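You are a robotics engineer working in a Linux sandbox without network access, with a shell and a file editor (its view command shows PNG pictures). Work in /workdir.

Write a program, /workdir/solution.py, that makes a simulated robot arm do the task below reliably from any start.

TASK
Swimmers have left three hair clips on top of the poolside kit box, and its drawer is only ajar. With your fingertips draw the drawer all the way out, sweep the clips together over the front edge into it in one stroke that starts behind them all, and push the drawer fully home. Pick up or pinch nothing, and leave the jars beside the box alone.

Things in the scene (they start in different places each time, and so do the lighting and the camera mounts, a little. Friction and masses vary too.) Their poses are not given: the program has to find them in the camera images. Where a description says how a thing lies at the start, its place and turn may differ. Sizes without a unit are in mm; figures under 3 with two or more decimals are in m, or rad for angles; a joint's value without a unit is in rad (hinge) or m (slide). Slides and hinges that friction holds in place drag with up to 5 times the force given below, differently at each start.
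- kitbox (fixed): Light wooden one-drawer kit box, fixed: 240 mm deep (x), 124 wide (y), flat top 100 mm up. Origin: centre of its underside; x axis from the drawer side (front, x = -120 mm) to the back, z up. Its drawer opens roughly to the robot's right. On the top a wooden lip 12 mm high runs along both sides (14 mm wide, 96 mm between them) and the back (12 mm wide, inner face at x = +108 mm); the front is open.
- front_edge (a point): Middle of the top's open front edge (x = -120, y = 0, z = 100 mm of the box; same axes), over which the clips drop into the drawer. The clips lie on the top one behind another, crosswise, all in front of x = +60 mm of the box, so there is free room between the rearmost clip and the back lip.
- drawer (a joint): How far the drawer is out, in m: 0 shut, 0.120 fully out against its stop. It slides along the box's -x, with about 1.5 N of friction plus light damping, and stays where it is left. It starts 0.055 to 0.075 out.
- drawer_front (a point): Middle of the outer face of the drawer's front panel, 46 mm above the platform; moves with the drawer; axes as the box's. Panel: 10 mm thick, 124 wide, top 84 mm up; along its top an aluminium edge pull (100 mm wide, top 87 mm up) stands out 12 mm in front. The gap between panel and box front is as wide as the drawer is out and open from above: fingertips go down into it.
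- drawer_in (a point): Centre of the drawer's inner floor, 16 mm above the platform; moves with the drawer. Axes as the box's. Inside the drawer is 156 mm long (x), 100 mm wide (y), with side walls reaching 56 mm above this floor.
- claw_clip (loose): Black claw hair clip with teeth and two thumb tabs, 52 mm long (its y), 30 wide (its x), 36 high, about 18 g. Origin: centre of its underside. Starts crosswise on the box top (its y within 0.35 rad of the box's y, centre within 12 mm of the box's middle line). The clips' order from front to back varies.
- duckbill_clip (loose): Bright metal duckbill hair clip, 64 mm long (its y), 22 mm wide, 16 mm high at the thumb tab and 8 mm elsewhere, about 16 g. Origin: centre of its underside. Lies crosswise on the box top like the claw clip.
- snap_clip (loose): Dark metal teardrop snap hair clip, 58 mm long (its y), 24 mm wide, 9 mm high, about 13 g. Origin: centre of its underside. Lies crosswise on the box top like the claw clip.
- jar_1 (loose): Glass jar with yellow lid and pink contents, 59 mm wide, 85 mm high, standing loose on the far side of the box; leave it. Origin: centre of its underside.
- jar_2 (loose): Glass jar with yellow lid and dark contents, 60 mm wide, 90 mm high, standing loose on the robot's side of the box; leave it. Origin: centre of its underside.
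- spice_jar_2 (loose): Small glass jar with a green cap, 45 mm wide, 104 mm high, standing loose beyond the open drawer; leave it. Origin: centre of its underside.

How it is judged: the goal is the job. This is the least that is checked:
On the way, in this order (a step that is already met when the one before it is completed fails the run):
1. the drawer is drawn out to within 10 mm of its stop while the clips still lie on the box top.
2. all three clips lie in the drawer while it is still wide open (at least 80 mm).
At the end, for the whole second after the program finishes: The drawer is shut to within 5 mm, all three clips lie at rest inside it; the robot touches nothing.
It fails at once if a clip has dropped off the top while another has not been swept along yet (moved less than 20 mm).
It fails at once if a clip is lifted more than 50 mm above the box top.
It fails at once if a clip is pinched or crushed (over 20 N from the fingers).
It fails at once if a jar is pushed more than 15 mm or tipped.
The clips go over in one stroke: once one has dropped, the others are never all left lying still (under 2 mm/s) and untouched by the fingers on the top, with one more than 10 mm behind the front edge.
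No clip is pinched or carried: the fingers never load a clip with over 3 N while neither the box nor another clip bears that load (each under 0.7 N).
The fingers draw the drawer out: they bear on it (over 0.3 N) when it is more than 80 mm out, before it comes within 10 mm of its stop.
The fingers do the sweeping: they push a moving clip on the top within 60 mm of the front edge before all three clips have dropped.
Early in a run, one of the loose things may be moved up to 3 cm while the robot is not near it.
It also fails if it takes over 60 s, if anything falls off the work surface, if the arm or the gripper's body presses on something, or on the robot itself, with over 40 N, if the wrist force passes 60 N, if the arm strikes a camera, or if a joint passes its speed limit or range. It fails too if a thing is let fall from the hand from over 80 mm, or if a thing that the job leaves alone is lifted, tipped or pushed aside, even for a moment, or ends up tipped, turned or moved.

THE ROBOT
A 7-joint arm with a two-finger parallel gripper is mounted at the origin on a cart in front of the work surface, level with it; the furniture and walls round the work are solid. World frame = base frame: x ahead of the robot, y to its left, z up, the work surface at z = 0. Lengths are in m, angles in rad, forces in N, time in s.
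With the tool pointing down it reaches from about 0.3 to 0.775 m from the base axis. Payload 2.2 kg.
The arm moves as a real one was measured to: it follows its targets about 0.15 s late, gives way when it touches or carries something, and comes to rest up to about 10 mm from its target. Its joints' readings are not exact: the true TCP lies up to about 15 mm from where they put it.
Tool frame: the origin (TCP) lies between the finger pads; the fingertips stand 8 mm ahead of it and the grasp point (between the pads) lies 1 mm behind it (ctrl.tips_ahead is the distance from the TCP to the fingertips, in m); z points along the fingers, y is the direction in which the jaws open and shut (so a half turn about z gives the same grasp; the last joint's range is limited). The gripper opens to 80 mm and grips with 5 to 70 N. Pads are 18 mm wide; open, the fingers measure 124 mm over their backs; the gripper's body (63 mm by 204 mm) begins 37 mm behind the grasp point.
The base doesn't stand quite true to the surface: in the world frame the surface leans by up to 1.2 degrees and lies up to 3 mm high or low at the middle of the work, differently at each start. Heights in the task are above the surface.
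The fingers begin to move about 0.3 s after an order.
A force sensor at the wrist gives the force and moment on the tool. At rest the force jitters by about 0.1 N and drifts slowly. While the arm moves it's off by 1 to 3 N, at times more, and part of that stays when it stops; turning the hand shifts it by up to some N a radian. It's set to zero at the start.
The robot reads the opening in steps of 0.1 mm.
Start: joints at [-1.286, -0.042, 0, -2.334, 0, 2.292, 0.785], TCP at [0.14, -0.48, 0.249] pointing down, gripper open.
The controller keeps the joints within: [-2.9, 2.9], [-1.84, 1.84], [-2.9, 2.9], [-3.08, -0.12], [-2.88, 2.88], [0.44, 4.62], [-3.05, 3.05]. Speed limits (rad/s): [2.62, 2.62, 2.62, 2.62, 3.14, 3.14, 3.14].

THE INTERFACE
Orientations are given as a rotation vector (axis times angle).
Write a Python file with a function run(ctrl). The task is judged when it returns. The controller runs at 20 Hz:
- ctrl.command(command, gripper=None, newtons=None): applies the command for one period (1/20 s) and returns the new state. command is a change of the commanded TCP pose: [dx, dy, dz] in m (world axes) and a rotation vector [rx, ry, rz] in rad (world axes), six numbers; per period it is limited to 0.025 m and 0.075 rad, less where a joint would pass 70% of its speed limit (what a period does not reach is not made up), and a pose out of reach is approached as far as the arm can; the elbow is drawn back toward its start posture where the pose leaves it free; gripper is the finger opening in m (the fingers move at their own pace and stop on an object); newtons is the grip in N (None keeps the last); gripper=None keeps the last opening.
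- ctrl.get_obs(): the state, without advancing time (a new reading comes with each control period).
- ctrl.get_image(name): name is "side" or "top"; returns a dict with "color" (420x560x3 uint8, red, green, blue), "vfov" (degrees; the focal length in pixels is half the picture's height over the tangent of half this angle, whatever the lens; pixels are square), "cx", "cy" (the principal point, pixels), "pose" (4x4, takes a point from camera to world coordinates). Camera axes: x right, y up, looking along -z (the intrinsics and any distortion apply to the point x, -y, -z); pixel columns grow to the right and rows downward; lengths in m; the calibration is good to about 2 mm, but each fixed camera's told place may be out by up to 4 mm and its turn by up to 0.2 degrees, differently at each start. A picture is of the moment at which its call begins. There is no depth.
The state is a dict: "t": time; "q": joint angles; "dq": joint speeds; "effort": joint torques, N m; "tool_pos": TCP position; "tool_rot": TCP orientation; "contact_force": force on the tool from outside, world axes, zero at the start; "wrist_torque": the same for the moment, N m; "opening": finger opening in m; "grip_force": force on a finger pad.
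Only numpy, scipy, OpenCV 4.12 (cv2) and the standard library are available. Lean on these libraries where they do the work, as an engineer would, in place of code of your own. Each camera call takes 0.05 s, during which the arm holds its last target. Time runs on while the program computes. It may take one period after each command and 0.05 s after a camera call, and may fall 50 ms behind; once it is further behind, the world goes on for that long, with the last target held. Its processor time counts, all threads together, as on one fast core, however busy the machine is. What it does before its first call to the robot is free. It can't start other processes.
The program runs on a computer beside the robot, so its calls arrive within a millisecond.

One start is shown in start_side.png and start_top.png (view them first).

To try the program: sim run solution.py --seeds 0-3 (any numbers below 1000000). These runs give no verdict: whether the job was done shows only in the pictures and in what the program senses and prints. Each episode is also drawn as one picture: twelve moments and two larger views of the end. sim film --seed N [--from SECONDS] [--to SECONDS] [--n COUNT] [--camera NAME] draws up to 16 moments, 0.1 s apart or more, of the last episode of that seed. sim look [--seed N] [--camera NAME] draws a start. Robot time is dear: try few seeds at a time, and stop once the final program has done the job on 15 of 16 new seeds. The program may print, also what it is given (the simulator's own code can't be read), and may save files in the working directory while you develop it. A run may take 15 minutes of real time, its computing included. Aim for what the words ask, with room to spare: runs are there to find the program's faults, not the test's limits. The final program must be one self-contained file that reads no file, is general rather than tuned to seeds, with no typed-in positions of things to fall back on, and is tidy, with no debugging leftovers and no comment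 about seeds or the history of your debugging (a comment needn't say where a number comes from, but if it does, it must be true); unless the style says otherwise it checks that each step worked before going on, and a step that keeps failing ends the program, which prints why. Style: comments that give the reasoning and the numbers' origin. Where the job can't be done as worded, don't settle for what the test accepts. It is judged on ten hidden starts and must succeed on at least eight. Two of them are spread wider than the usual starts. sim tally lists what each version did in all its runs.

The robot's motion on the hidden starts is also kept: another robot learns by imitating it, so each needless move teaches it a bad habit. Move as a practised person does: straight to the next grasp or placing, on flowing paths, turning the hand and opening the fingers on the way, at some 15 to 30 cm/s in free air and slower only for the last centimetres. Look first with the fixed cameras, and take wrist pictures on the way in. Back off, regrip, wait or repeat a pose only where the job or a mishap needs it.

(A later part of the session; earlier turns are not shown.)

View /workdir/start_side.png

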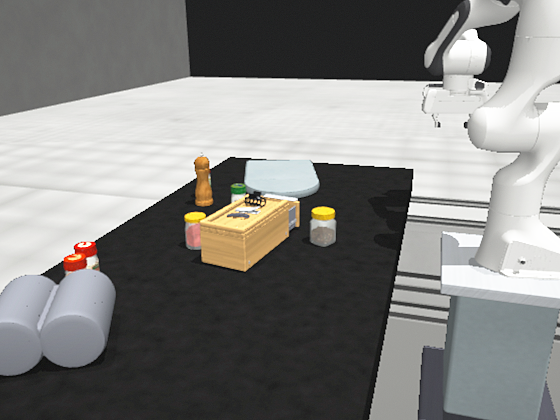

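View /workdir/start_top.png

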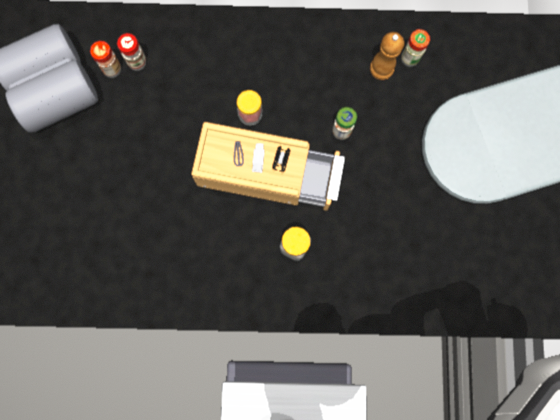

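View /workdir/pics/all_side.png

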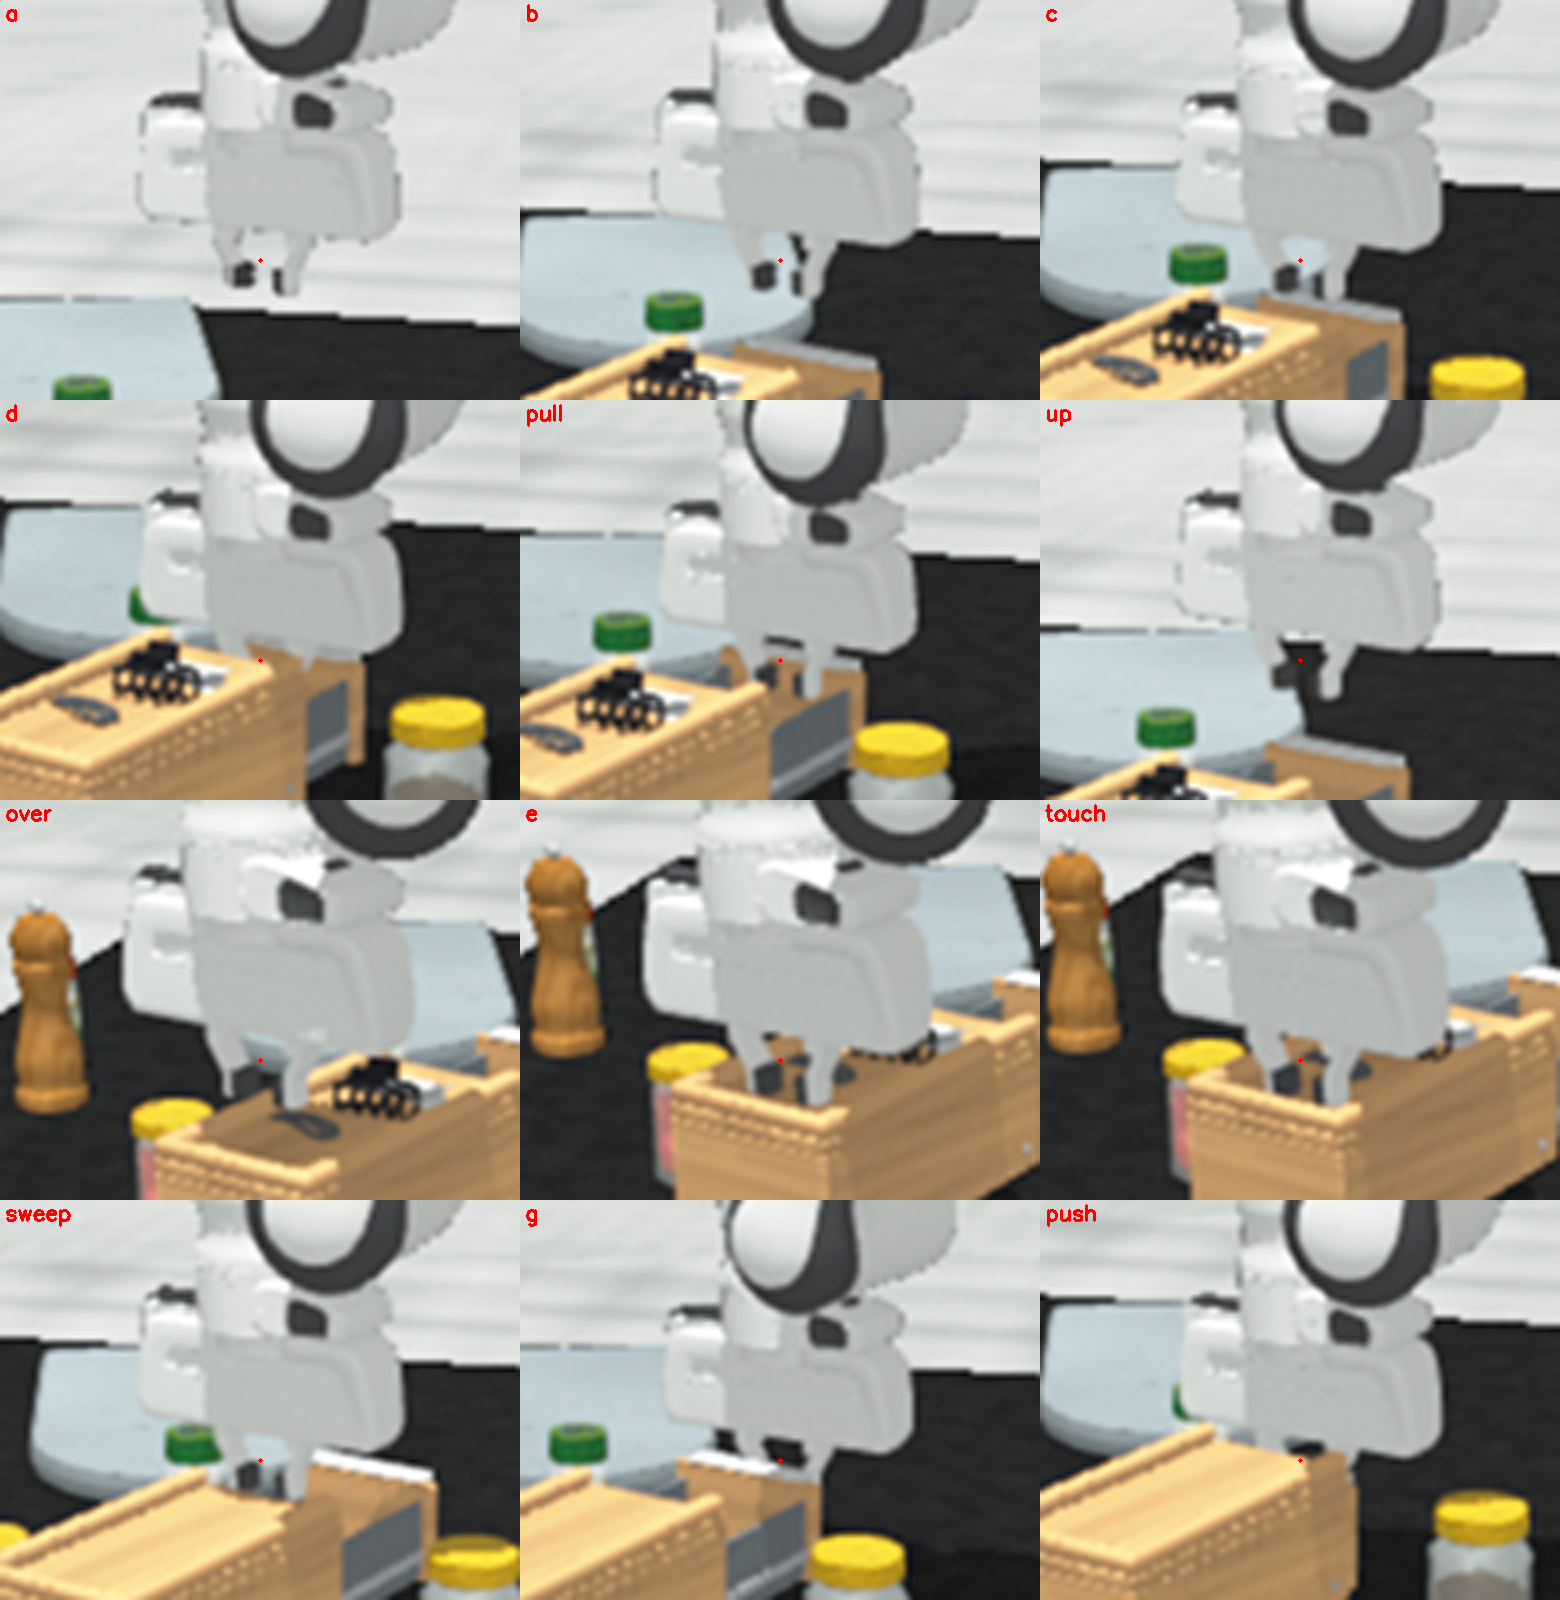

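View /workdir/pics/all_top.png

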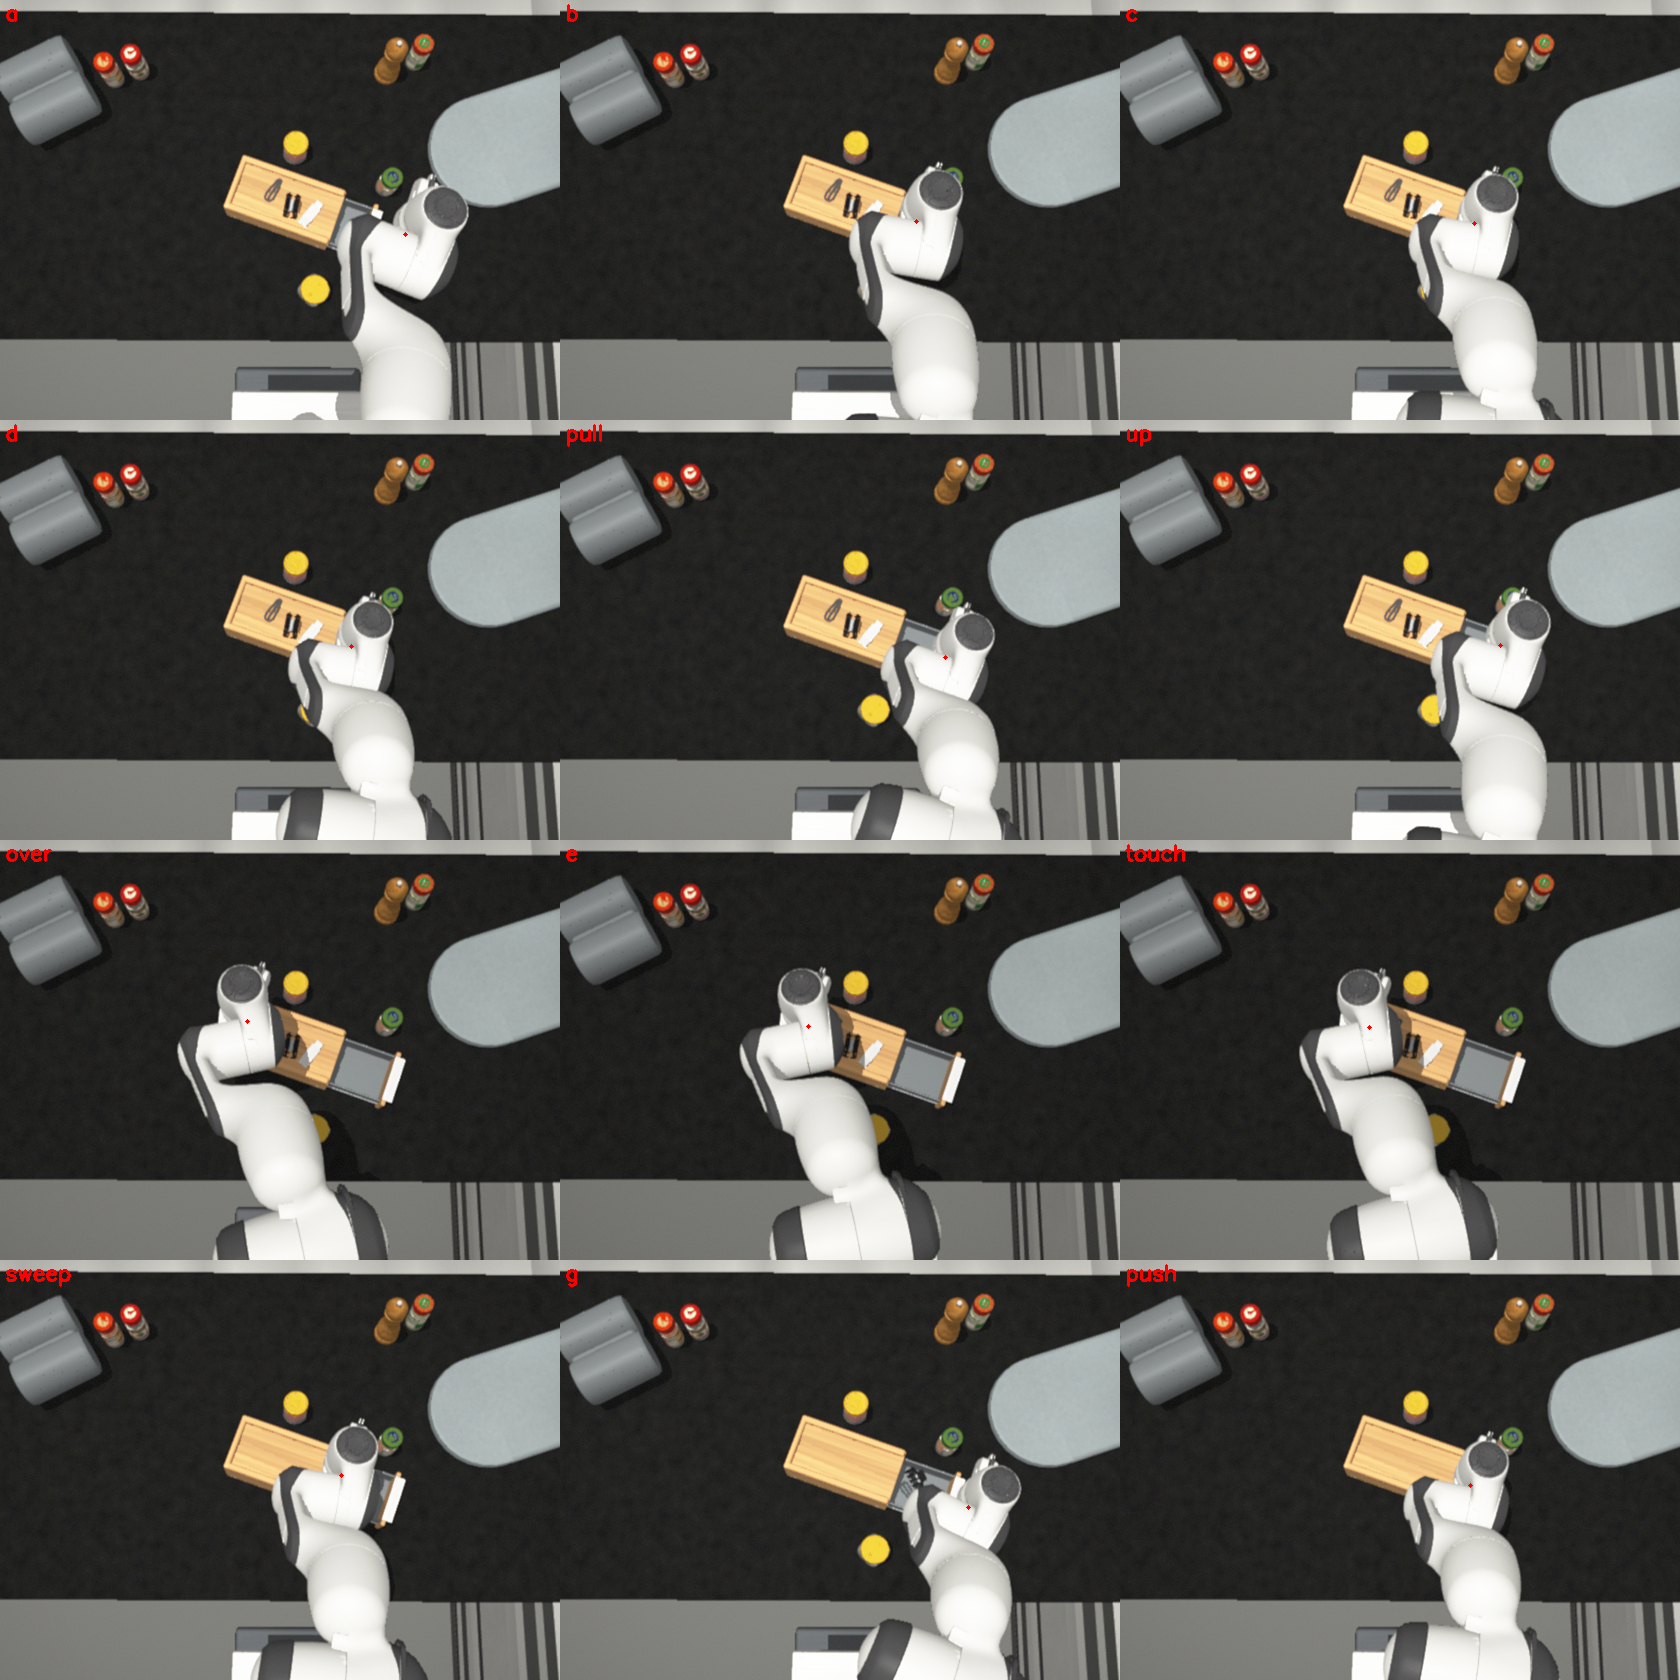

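```bash
cd /workdir; cat > hand.py <<'E'
from vis import *
def block(hx,ys,zs,hx2=None,ys2=None):
    return np.array([[s*h,y,z] for z,h,yy in((zs[0],hx,ys),(zs[1],hx2 or hx,ys2 if ys2 is not None else ys)) for y in yy for s in(-1,1)])
P0=dict(pt=4,pz=-9,fo=13,fz=-12,ri=8,ro=24,fw=10,bx=20,by=98,bz=-38,bx2=28,pad=.3)
def parts(op,P):
    P={k:v/1e3 for k,v in P.items()}
    out=[(block(P['bx'],(-P['by'],P['by']),(P['bz'],-.09),P['bx2']),1)]
    for s in(-1,1):
        for b,c in((block(.009,(0,P['pt']),(.008,P['pz'])),0),(block(.009,(P['pt'],P['fo']),(.008,P['fz'])),1),
                   (block(.009,(P['pt'],P['fo']),(P['fz'],-.04),P['fw'],(P['ri'],P['ro'])),1)):
            out.append(((b+[0,op/2,0])*[1,s,1],c))
    return out
def render(cam,o,P,corner,size,shift=(0,0),K=4):
    R=Rot.from_rotvec(o['tool_rot']); im=np.zeros((size[1]*K,size[0]*K,3),np.uint8)
    ps=[(R.apply(v)+o['tool_pos'],c) for v,c in parts(o['opening'],P)]
    for v,c in sorted(ps,key=lambda p:-np.linalg.norm(p[0].mean(0)[:2]-cam.pos[:2])):
        px=((cam.project(v)+shift-corner+.5)*K-.5)*16
        cv2.fillConvexPoly(im,cv2.convexHull(px.round().astype(np.int32)),(255,0,0) if c else (0,255,0),cv2.LINE_8,4)
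    im=cv2.resize(im.astype(np.float32)/255,size,interpolation=cv2.INTER_AREA)
    return cv2.GaussianBlur(im,(0,0),.6)
def locate(cam,o,img,bg,P,full=False):
    M=10; size=(110,50)
    corner=np.round(cam.project(o['tool_pos'])).astype(int)-[55,32]
    x,y=corner; I=img[y:y+50,x:x+110].astype(np.float32); B=bg[y:y+50,x:x+110].astype(np.float32)
    c=cam.project(o['tool_pos']+[0,0,.065]).round().astype(int)
    white=np.median(img[c[1]-5:c[1]+6,c[0]-15:c[0]+16].reshape(-1,3),axis=0).astype(np.float32)
    A=render(cam,o,P,corner-M,(110+2*M,50+2*M))
    paint=(A[...,:1]+P['pad']*A[...,1:2])*white; clear=1-A[...,:1]-A[...,1:2]
    cost=np.zeros((2*M+1,2*M+1))
    for j in range(2*M+1):
        for i in range(2*M+1):
            e=paint[j:j+50,i:i+110]+clear[j:j+50,i:i+110]*B-I
            cost[j,i]=np.abs(e).mean()
    j,i=np.unravel_index(np.argmin(cost[1:-1,1:-1]),(2*M-1,2*M-1)); j+=1;i+=1
    sub=lambda a,b,c:(a-c)/(2*(a-2*b+c))
    sh=M-np.array([i+sub(*cost[j,i-1:i+2]),j+sub(*cost[j-1:j+2,i])])
    A=render(cam,o,P,corner,size,sh); pred=(A[...,:1]+P['pad']*A[...,1:2])*white+(1-A[...,:1]-A[...,1:2])*B
    return sh,np.abs(pred-I).mean(),np.abs(B-I).mean(),I,pred,(corner,B,white)
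if __name__=='__main__':
    import pickle,time
    rows=[]
    for f in('568','540'):
        d=pickle.load(open(f'data/e1_{f}.pkl','rb'));cam=Camera(d['side'])
        for tag,n,o,im in d['shots']:
            if n!='side':continue
            t=time.time();sh,c,c0,I,pred,_=locate(cam,o,im,d['side']['color'],P0)
            dist=np.linalg.norm(o['tool_pos']-cam.pos)
            print(f,tag,(sh*dist/cam.f*1e3).round(1),round(c,1),round(c0,1),round(time.time()-t,3))
            if tag in('a','b','c','over','e','end'):rows.append(np.vstack([I,pred]))
    cv2.imwrite('pics/z.png',cv2.resize(np.vstack([np.hstack(rows[r*3:r*3+3]) for r in range(4)])[...,::-1],None,fx=5,fy=5,interpolation=cv2.INTER_CUBIC))
E
python3 hand.py; python3 l.py data/e1_540.pkl | grep -E "pull_h|touch_h|push_h|sweep_h" | awk 'NR%2==0'
```

View /workdir/pics/z.png

```text
568 a [ 1.1 11.6] 8.7 15.9 0.018
568 b [ 2.7 11. ] 9.6 20.0 0.016
568 c [ 1.4 11.3] 12.9 30.4 0.016
568 d [1.  5.8] 15.8 34.8 0.015
568 pull [1.3 8.7] 17.8 43.5 0.017
568 up [ 3.9 11. ] 8.6 16.0 0.015
568 over [ 3.8 12.5] 15.9 37.5 0.016
568 e [ 5.7 12.4] 19.1 46.5 0.015
568 touch [ 6.1 12.2] 17.9 45.7 0.015
568 sweep [ 0.1 10.9] 23.3 38.4 0.015
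568 g [-0.3 11.6] 22.8 50.9 0.015
568 push [0.7 6. ] 25.6 44.1 0.015
568 end [ 3.6 11.4] 8.5 18.3 0.015
540 a [2.2 4.4] 4.1 5.2 0.016
540 b [2.4 4.3] 3.8 8.7 0.015
540 c [3.1 3.3] 7.1 18.8 0.016
540 d [3.1 1.5] 11.0 21.3 0.015
540 pull [2.2 0.4] 11.0 21.2 0.015
540 up [3.  5.8] 4.4 6.8 0.015
540 over [3.5 3.4] 5.6 27.4 0.016
540 e [4.4 3.4] 6.6 38.7 0.015
540 touch [4.4 2.9] 5.9 39.5 0.016
540 sweep [2.4 2.9] 13.3 28.1 0.016
540 g [2.7 1. ] 13.2 22.0 0.015
540 push [2.6 3.4] 14.6 27.4 0.016
540 end [2.4 4.6] 3.9 7.6 0.016
8.45 pull_h  [-260.0    0.0   70.0] [16.5  5.2  2.9] [11.2  3.1  2.3] [0.6 0.1 0.2]
8.65 pull_h  [-260.0    0.0   70.0] [16.5  5.2  2.9] [11.3  3.7  3.2] [ 0.7 -0.0  0.2]
13.75 touch_h [ 84.0  -0.0 101.0] [-0.2  4.9  5.9] [0.3 3.4 7.7] [ 1.2 -0.5  0.3]
13.95 touch_h [ 84.0  -0.0 101.0] [-0.2  4.9  5.8] [0.6 4.3 9.6] [ 1.2 -0.4  0.4]
16.75 sweep_h [-135.0   -0.0  101.0] [5.7 2.3 5.7] [4.9 0.5 5.6] [-0.4  0.9 -0.6]
16.95 sweep_h [-135.0   -0.0  101.0] [5.7 2.3 5.7] [4.2 0.5 4.9] [-0.4  0.9 -0.6]
21.55 push_h  [-133.6    0.0   65.0] [-28.7   0.5  -0.3] [-21.0   1.3   2.4] [0.3 0.4 0.5]
21.75 push_h  [-133.6    0.0   65.0] [-28.7   0.4  -0.2] [-21.2   1.0   2.1] [0.1 0.5 0.5]
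[ WARN:0@0.748] global loadsave.cpp:1063 imwrite_ Unsupported depth image for selected encoder is fallbacked to CV_8U.
```

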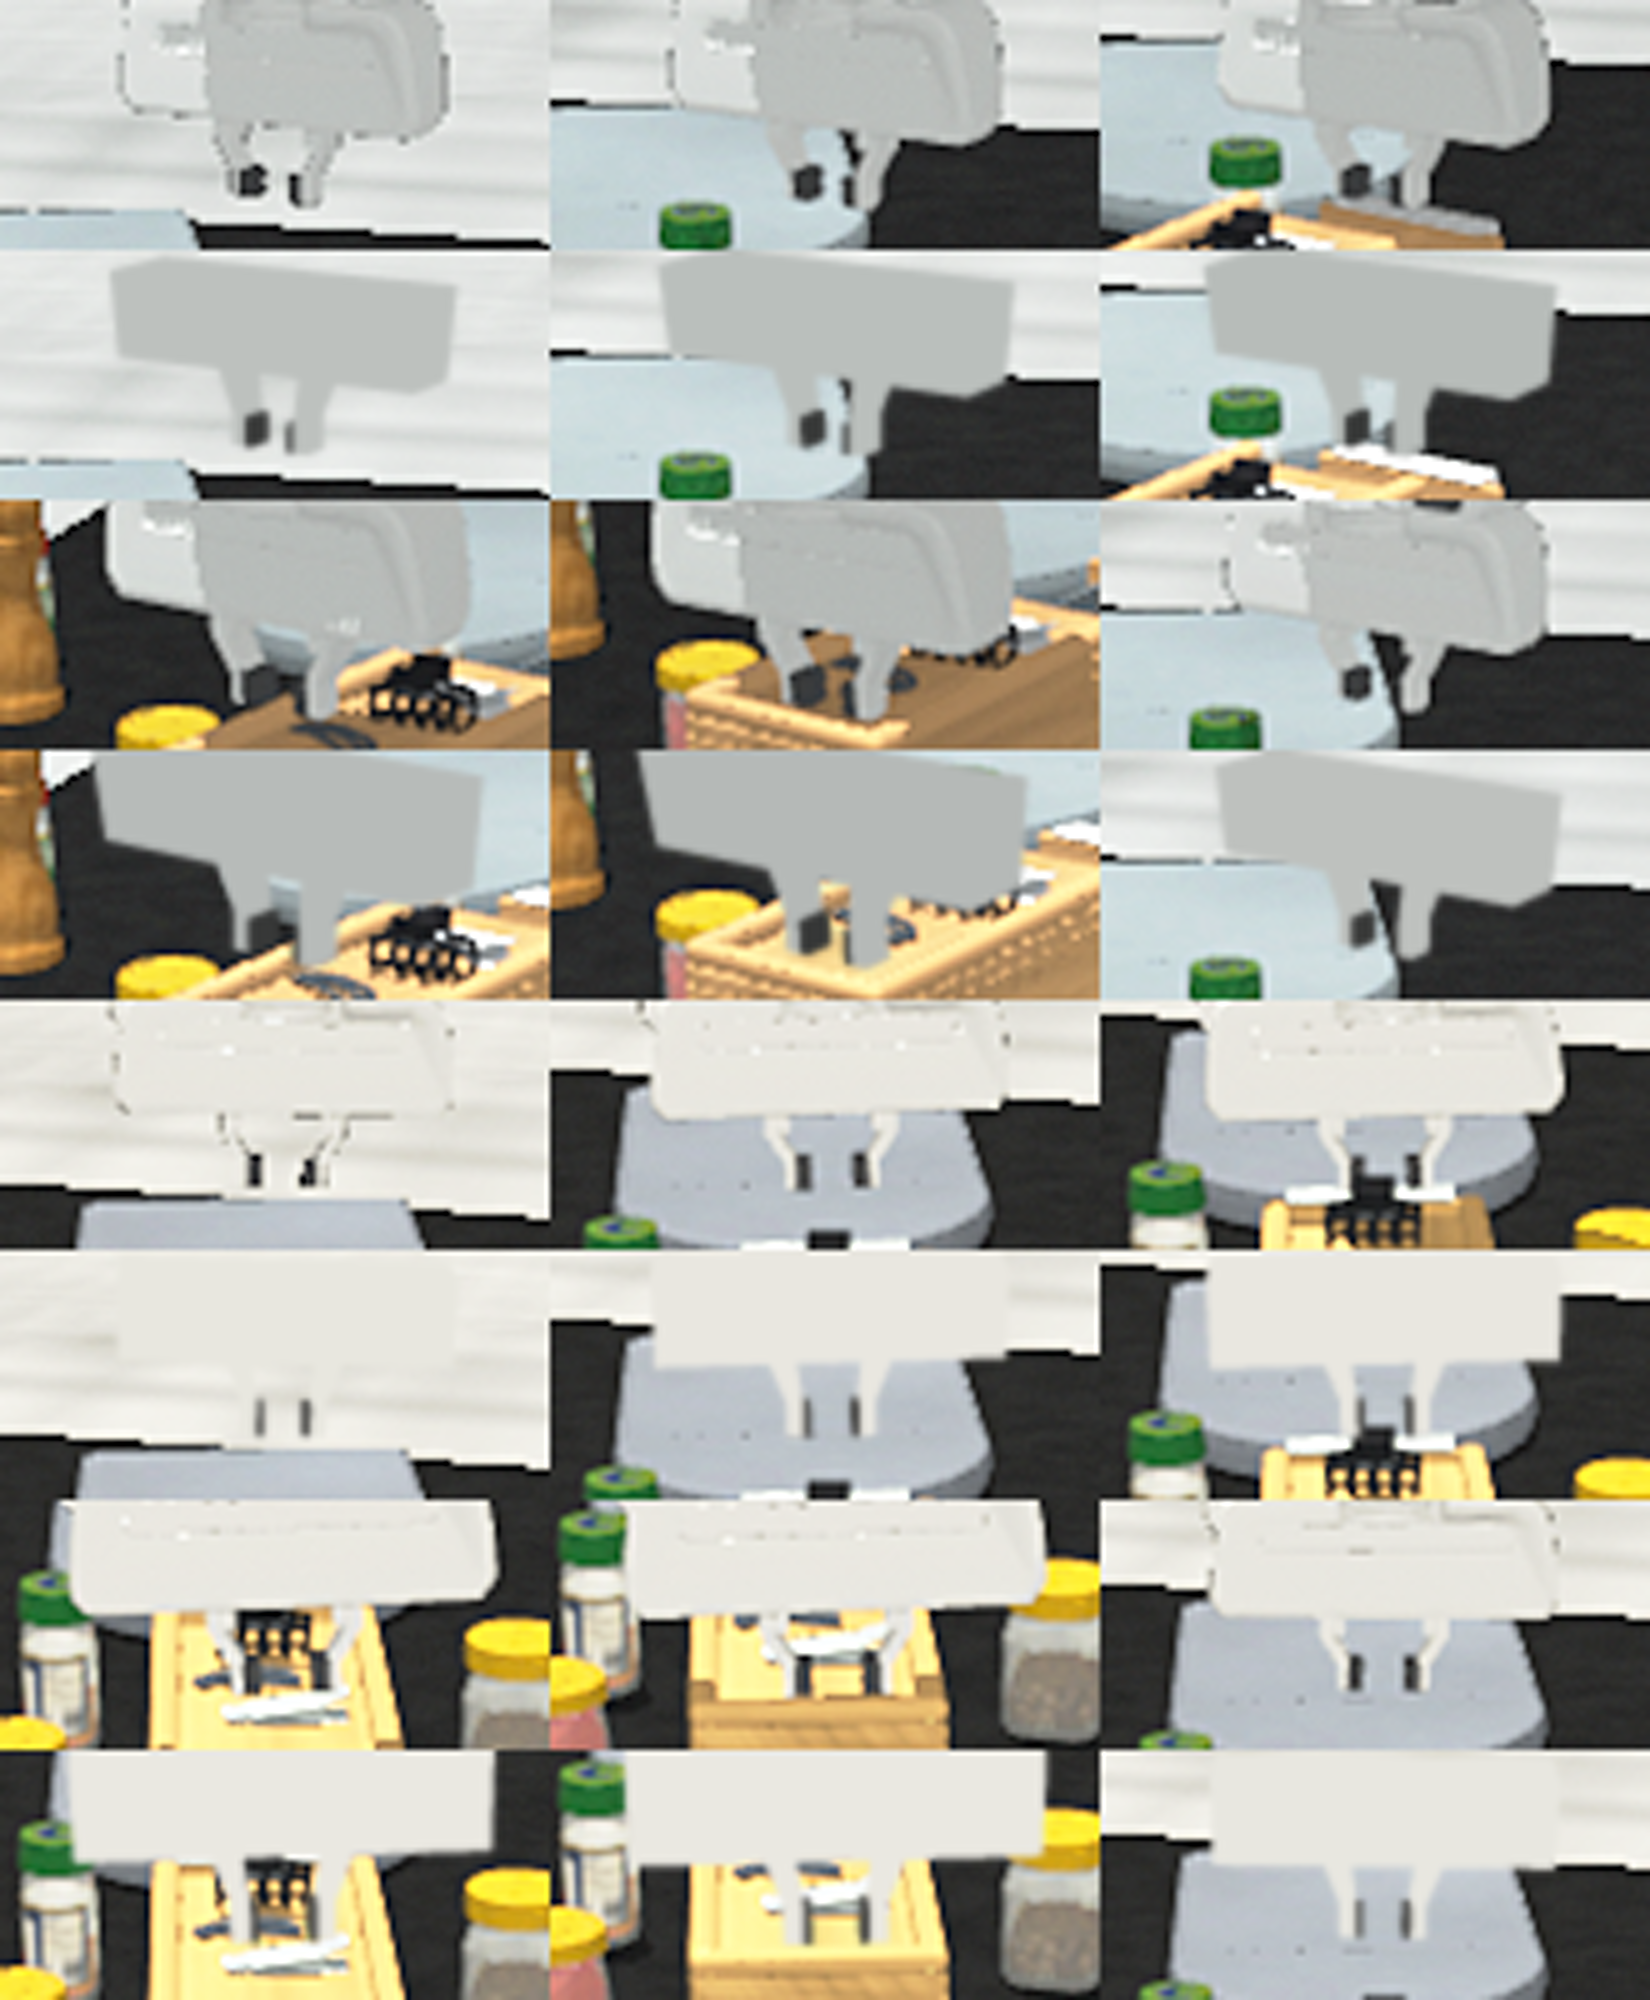

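```bash
cd /workdir; cat > fitshape.py <<'E'
import hand,pickle
from hand import *
def parts(op,P):
    P={k:v/1e3 for k,v in P.items()}
    out=[(block(P['bx'],(-P['by'],P['by']),(P['bz'],-.1),P['bx2']),1)]
    for s in(-1,1):
        for b,c in((block(.009,(0,P['pt']),(.008,P['pz'])),0),(block(P['tw'],(P['pt'],P['fo']),(.008,P['fz'])),1),
                   (block(P['tw'],(P['pt'],P['fo']),(P['fz'],P['kz']),P['fw'],(P['ri'],P['ro'])),1),(block(P['fw'],(P['ri'],P['ro']),(P['kz'],-.04)),1)):
            out.append(((b+[0,op/2,0])*[1,s,1],c))
    return out
hand.parts=parts
P=dict(pt=6,pz=-9,fo=13,fz=-10,ri=14,ro=24,fw=10,tw=8,kz=-26,bx=18,by=98,bz=-38,bx2=26,pad=.3)
S=[]
for f in('568','540'):
    d=pickle.load(open(f'data/e1_{f}.pkl','rb'));cam=Camera(d['side'])
    S+=[(cam,o,im,d['side']['color']) for tag,n,o,im in d['shots'] if n=='side' and tag in('a','b','c','up','over','end')]
cost=lambda P:np.mean([locate(*s,P)[1] for s in S])
best=cost(P);print(best)
for it in range(4):
    for k in P:
        for sg in(1,-1):
            Q=dict(P);Q[k]+=sg*(.03 if k=='pad' else (2 if it<2 else 1));c=cost(Q)
            if c<best:best,P=c,Q;break
    print(best,P)
for s in S: print(locate(*s,P)[0].round(2))
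E
python3 fitshape.py
cat > capfit.py <<'E'
from vis import *
import pickle
np.set_printoptions(precision=1,suppress=True)
def cap(cam,o,img,H=.29,r=.037):
    p=o['tool_pos']-H*Rot.from_rotvec(o['tool_rot']).apply([0,0,1])
    c=cam.project(p); g=img.min(2).astype(np.float32)
    ang=np.linspace(0,2*np.pi,40,endpoint=False);u=np.c_[np.cos(ang),np.sin(ang)]
    R=Rot.from_rotvec(o['tool_rot'])
    ring=lambda rr:cam.project(p+R.apply(np.c_[u*rr,np.zeros(40)]))
    s=np.arange(-14,14.1,.5);sh=np.dstack(np.meshgrid(s,s)).reshape(-1,1,2)
    f=lambda rr:cv2.remap(g,(ring(rr)+sh).astype(np.float32),None,cv2.INTER_LINEAR).mean(1)
    sc=f(r+.002)-f(r-.002);k=np.argmax(sc)
    return c+sh[k,0],sc[k]
for f in('568','540'):
    d=pickle.load(open(f'data/e1_{f}.pkl','rb'));cam=Camera(d['top']);box=Box(*d['box'])
    S=[(tag,o,im) for tag,n,o,im in d['shots'] if n=='top']
    print([(r,int(cap(cam,*S[1][1:],r=r/1e3)[1])) for r in range(30,42)])
    for tag,o,im in S:
        px,sc=max((cap(cam,o,im,r=r) for r in(.033,.034,.035,.036)),key=lambda a:a[1]); out=[]
        for H in(.26,.28,.30,.32):
            p=o['tool_pos']-H*Rot.from_rotvec(o['tool_rot']).apply([0,0,1])
            out.append((box.R.T@(cam.on_plane(px,p[2]-(.011 if f=='568' else .007))-p))[:2]*1e3)
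        print(f,tag,int(sc),*out)
    cv2.imwrite(f'pics/c{f}.png',cv2.resize(cv2.getRectSubPix(S[1][2],(90,90),tuple(cap(cam,*S[1][1:])[0]))[...,::-1],None,fx=6,fy=6))
E
python3 capfit.py
```

```text
6.8797874
6.48999 {'pt': 8, 'pz': -7, 'fo': 15, 'fz': -8, 'ri': 12, 'ro': 26, 'fw': 10, 'tw': 8, 'kz': -24, 'bx': 16, 'by': 98, 'bz': -38, 'bx2': 24, 'pad': 0.27}
6.4880333 {'pt': 8, 'pz': -7, 'fo': 15, 'fz': -8, 'ri': 12, 'ro': 26, 'fw': 10, 'tw': 8, 'kz': -26, 'bx': 16, 'by': 98, 'bz': -38, 'bx2': 24, 'pad': 0.24000000000000002}
6.479032 {'pt': 8, 'pz': -7, 'fo': 15, 'fz': -7, 'ri': 12, 'ro': 26, 'fw': 10, 'tw': 8, 'kz': -27, 'bx': 16, 'by': 97, 'bz': -38, 'bx2': 25, 'pad': 0.24000000000000002}
6.4727445 {'pt': 8, 'pz': -7, 'fo': 15, 'fz': -6, 'ri': 12, 'ro': 26, 'fw': 10, 'tw': 8, 'kz': -27, 'bx': 17, 'by': 97, 'bz': -38, 'bx2': 25, 'pad': 0.27}
[0.31 3.99]
[0.66 3.98]
[0.79 4.28]
[0.61 3.96]
[1.65 5.88]
[0.69 4.04]
[0.52 1.76]
[0.9  1.79]
[1.13 1.67]
[0.92 2.1 ]
[1.89 1.74]
[0.88 1.85]
[(30, 61), (31, 70), (32, 83), (33, 73), (34, 54), (35, 44), (36, 33), (37, 23), (38, 23), (39, 23), (40, 23), (41, 23)]
568 a 82 [ -5.4 -10.9] [-1.2 -5.4] [3.  0.1] [7.2 5.6]
568 b 73 [ -1.4 -10.3] [ 0.4 -4.8] [2.2 0.7] [4.  6.3]
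568 c 74 [-1.4 -9.2] [ 0.3 -3.8] [2.1 1.6] [3.8 7. ]
568 d 76 [-1.1 -8.6] [ 0.5 -3.4] [2.1 1.7] [3.8 6.8]
568 pull 61 [-2.4 -8.3] [ 0.6 -3. ] [3.6 2.3] [6.7 7.6]
568 up 72 [-2.3 -9.2] [ 0.2 -4.2] [2.8 0.7] [5.4 5.7]
568 over 62 [ 5.2 -9.7] [ 2.3 -4.8] [-0.7  0.2] [-3.6  5.2]
568 e 53 [  5.8 -10.2] [ 2.4 -4.9] [-0.9  0.5] [-4.3  5.8]
568 touch 51 [  6.2 -10.1] [ 2.6 -4.8] [-1.1  0.5] [-4.7  5.7]
568 sweep 80 [-0.2 -9.1] [ 0.5 -4. ] [1.2 1.2] [1.8 6.4]
568 g 57 [-3.8 -7.9] [-0.2 -2.8] [3.4 2.3] [7.1 7.4]
568 push 84 [-1.3 -8.4] [-0.  -3.6] [1.2 1.3] [2.5 6.1]
568 end 77 [-2.4 -9.4] [-0.2 -4.5] [2.  0.4] [4.2 5.4]
[(30, 50), (31, 59), (32, 59), (33, 43), (34, 33), (35, 30), (36, 29), (37, 28), (38, 27), (39, 26), (40, 24), (41, 23)]
540 a 58 [-5.6 -4.2] [ 1.5 -0.7] [8.7 2.8] [15.8  6.4]
540 b 43 [-0.2 -3.3] [4.6 1.2] [9.4 5.8] [14.3 10.3]
540 c 45 [-0.5 -3.2] [4.  1.1] [8.6 5.3] [13.1  9.5]
540 d 50 [ 0.2 -2.6] [4.5 1.4] [8.8 5.4] [13.2  9.4]
540 pull 52 [-2.4 -3.5] [3.7 0.4] [9.7 4.3] [15.8  8.1]
540 up 42 [-2.2 -4. ] [ 3.4 -0. ] [8.9 3.9] [14.4  7.9]
540 over 84 [ 3.9 -4.6] [3.9 0.1] [3.9 4.7] [3.8 9.3]
540 e 87 [ 4.1 -3.7] [4.  0.5] [4.  4.7] [3.9 8.9]
540 touch 88 [ 4.4 -3.7] [4.2 0.5] [3.9 4.8] [3.7 9. ]
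540 sweep 62 [ 1.3 -2.1] [4.8 1.5] [8.3 5. ] [11.8  8.6]
540 g 55 [-3.1 -3.1] [3.6 1.1] [10.2  5.3] [16.8  9.5]
540 push 51 [ 0.8 -1.2] [5.  2.5] [9.1 6.1] [13.3  9.8]
540 end 46 [-1.  -2.7] [4.  0.9] [9.1 4.6] [14.1  8.3]
```

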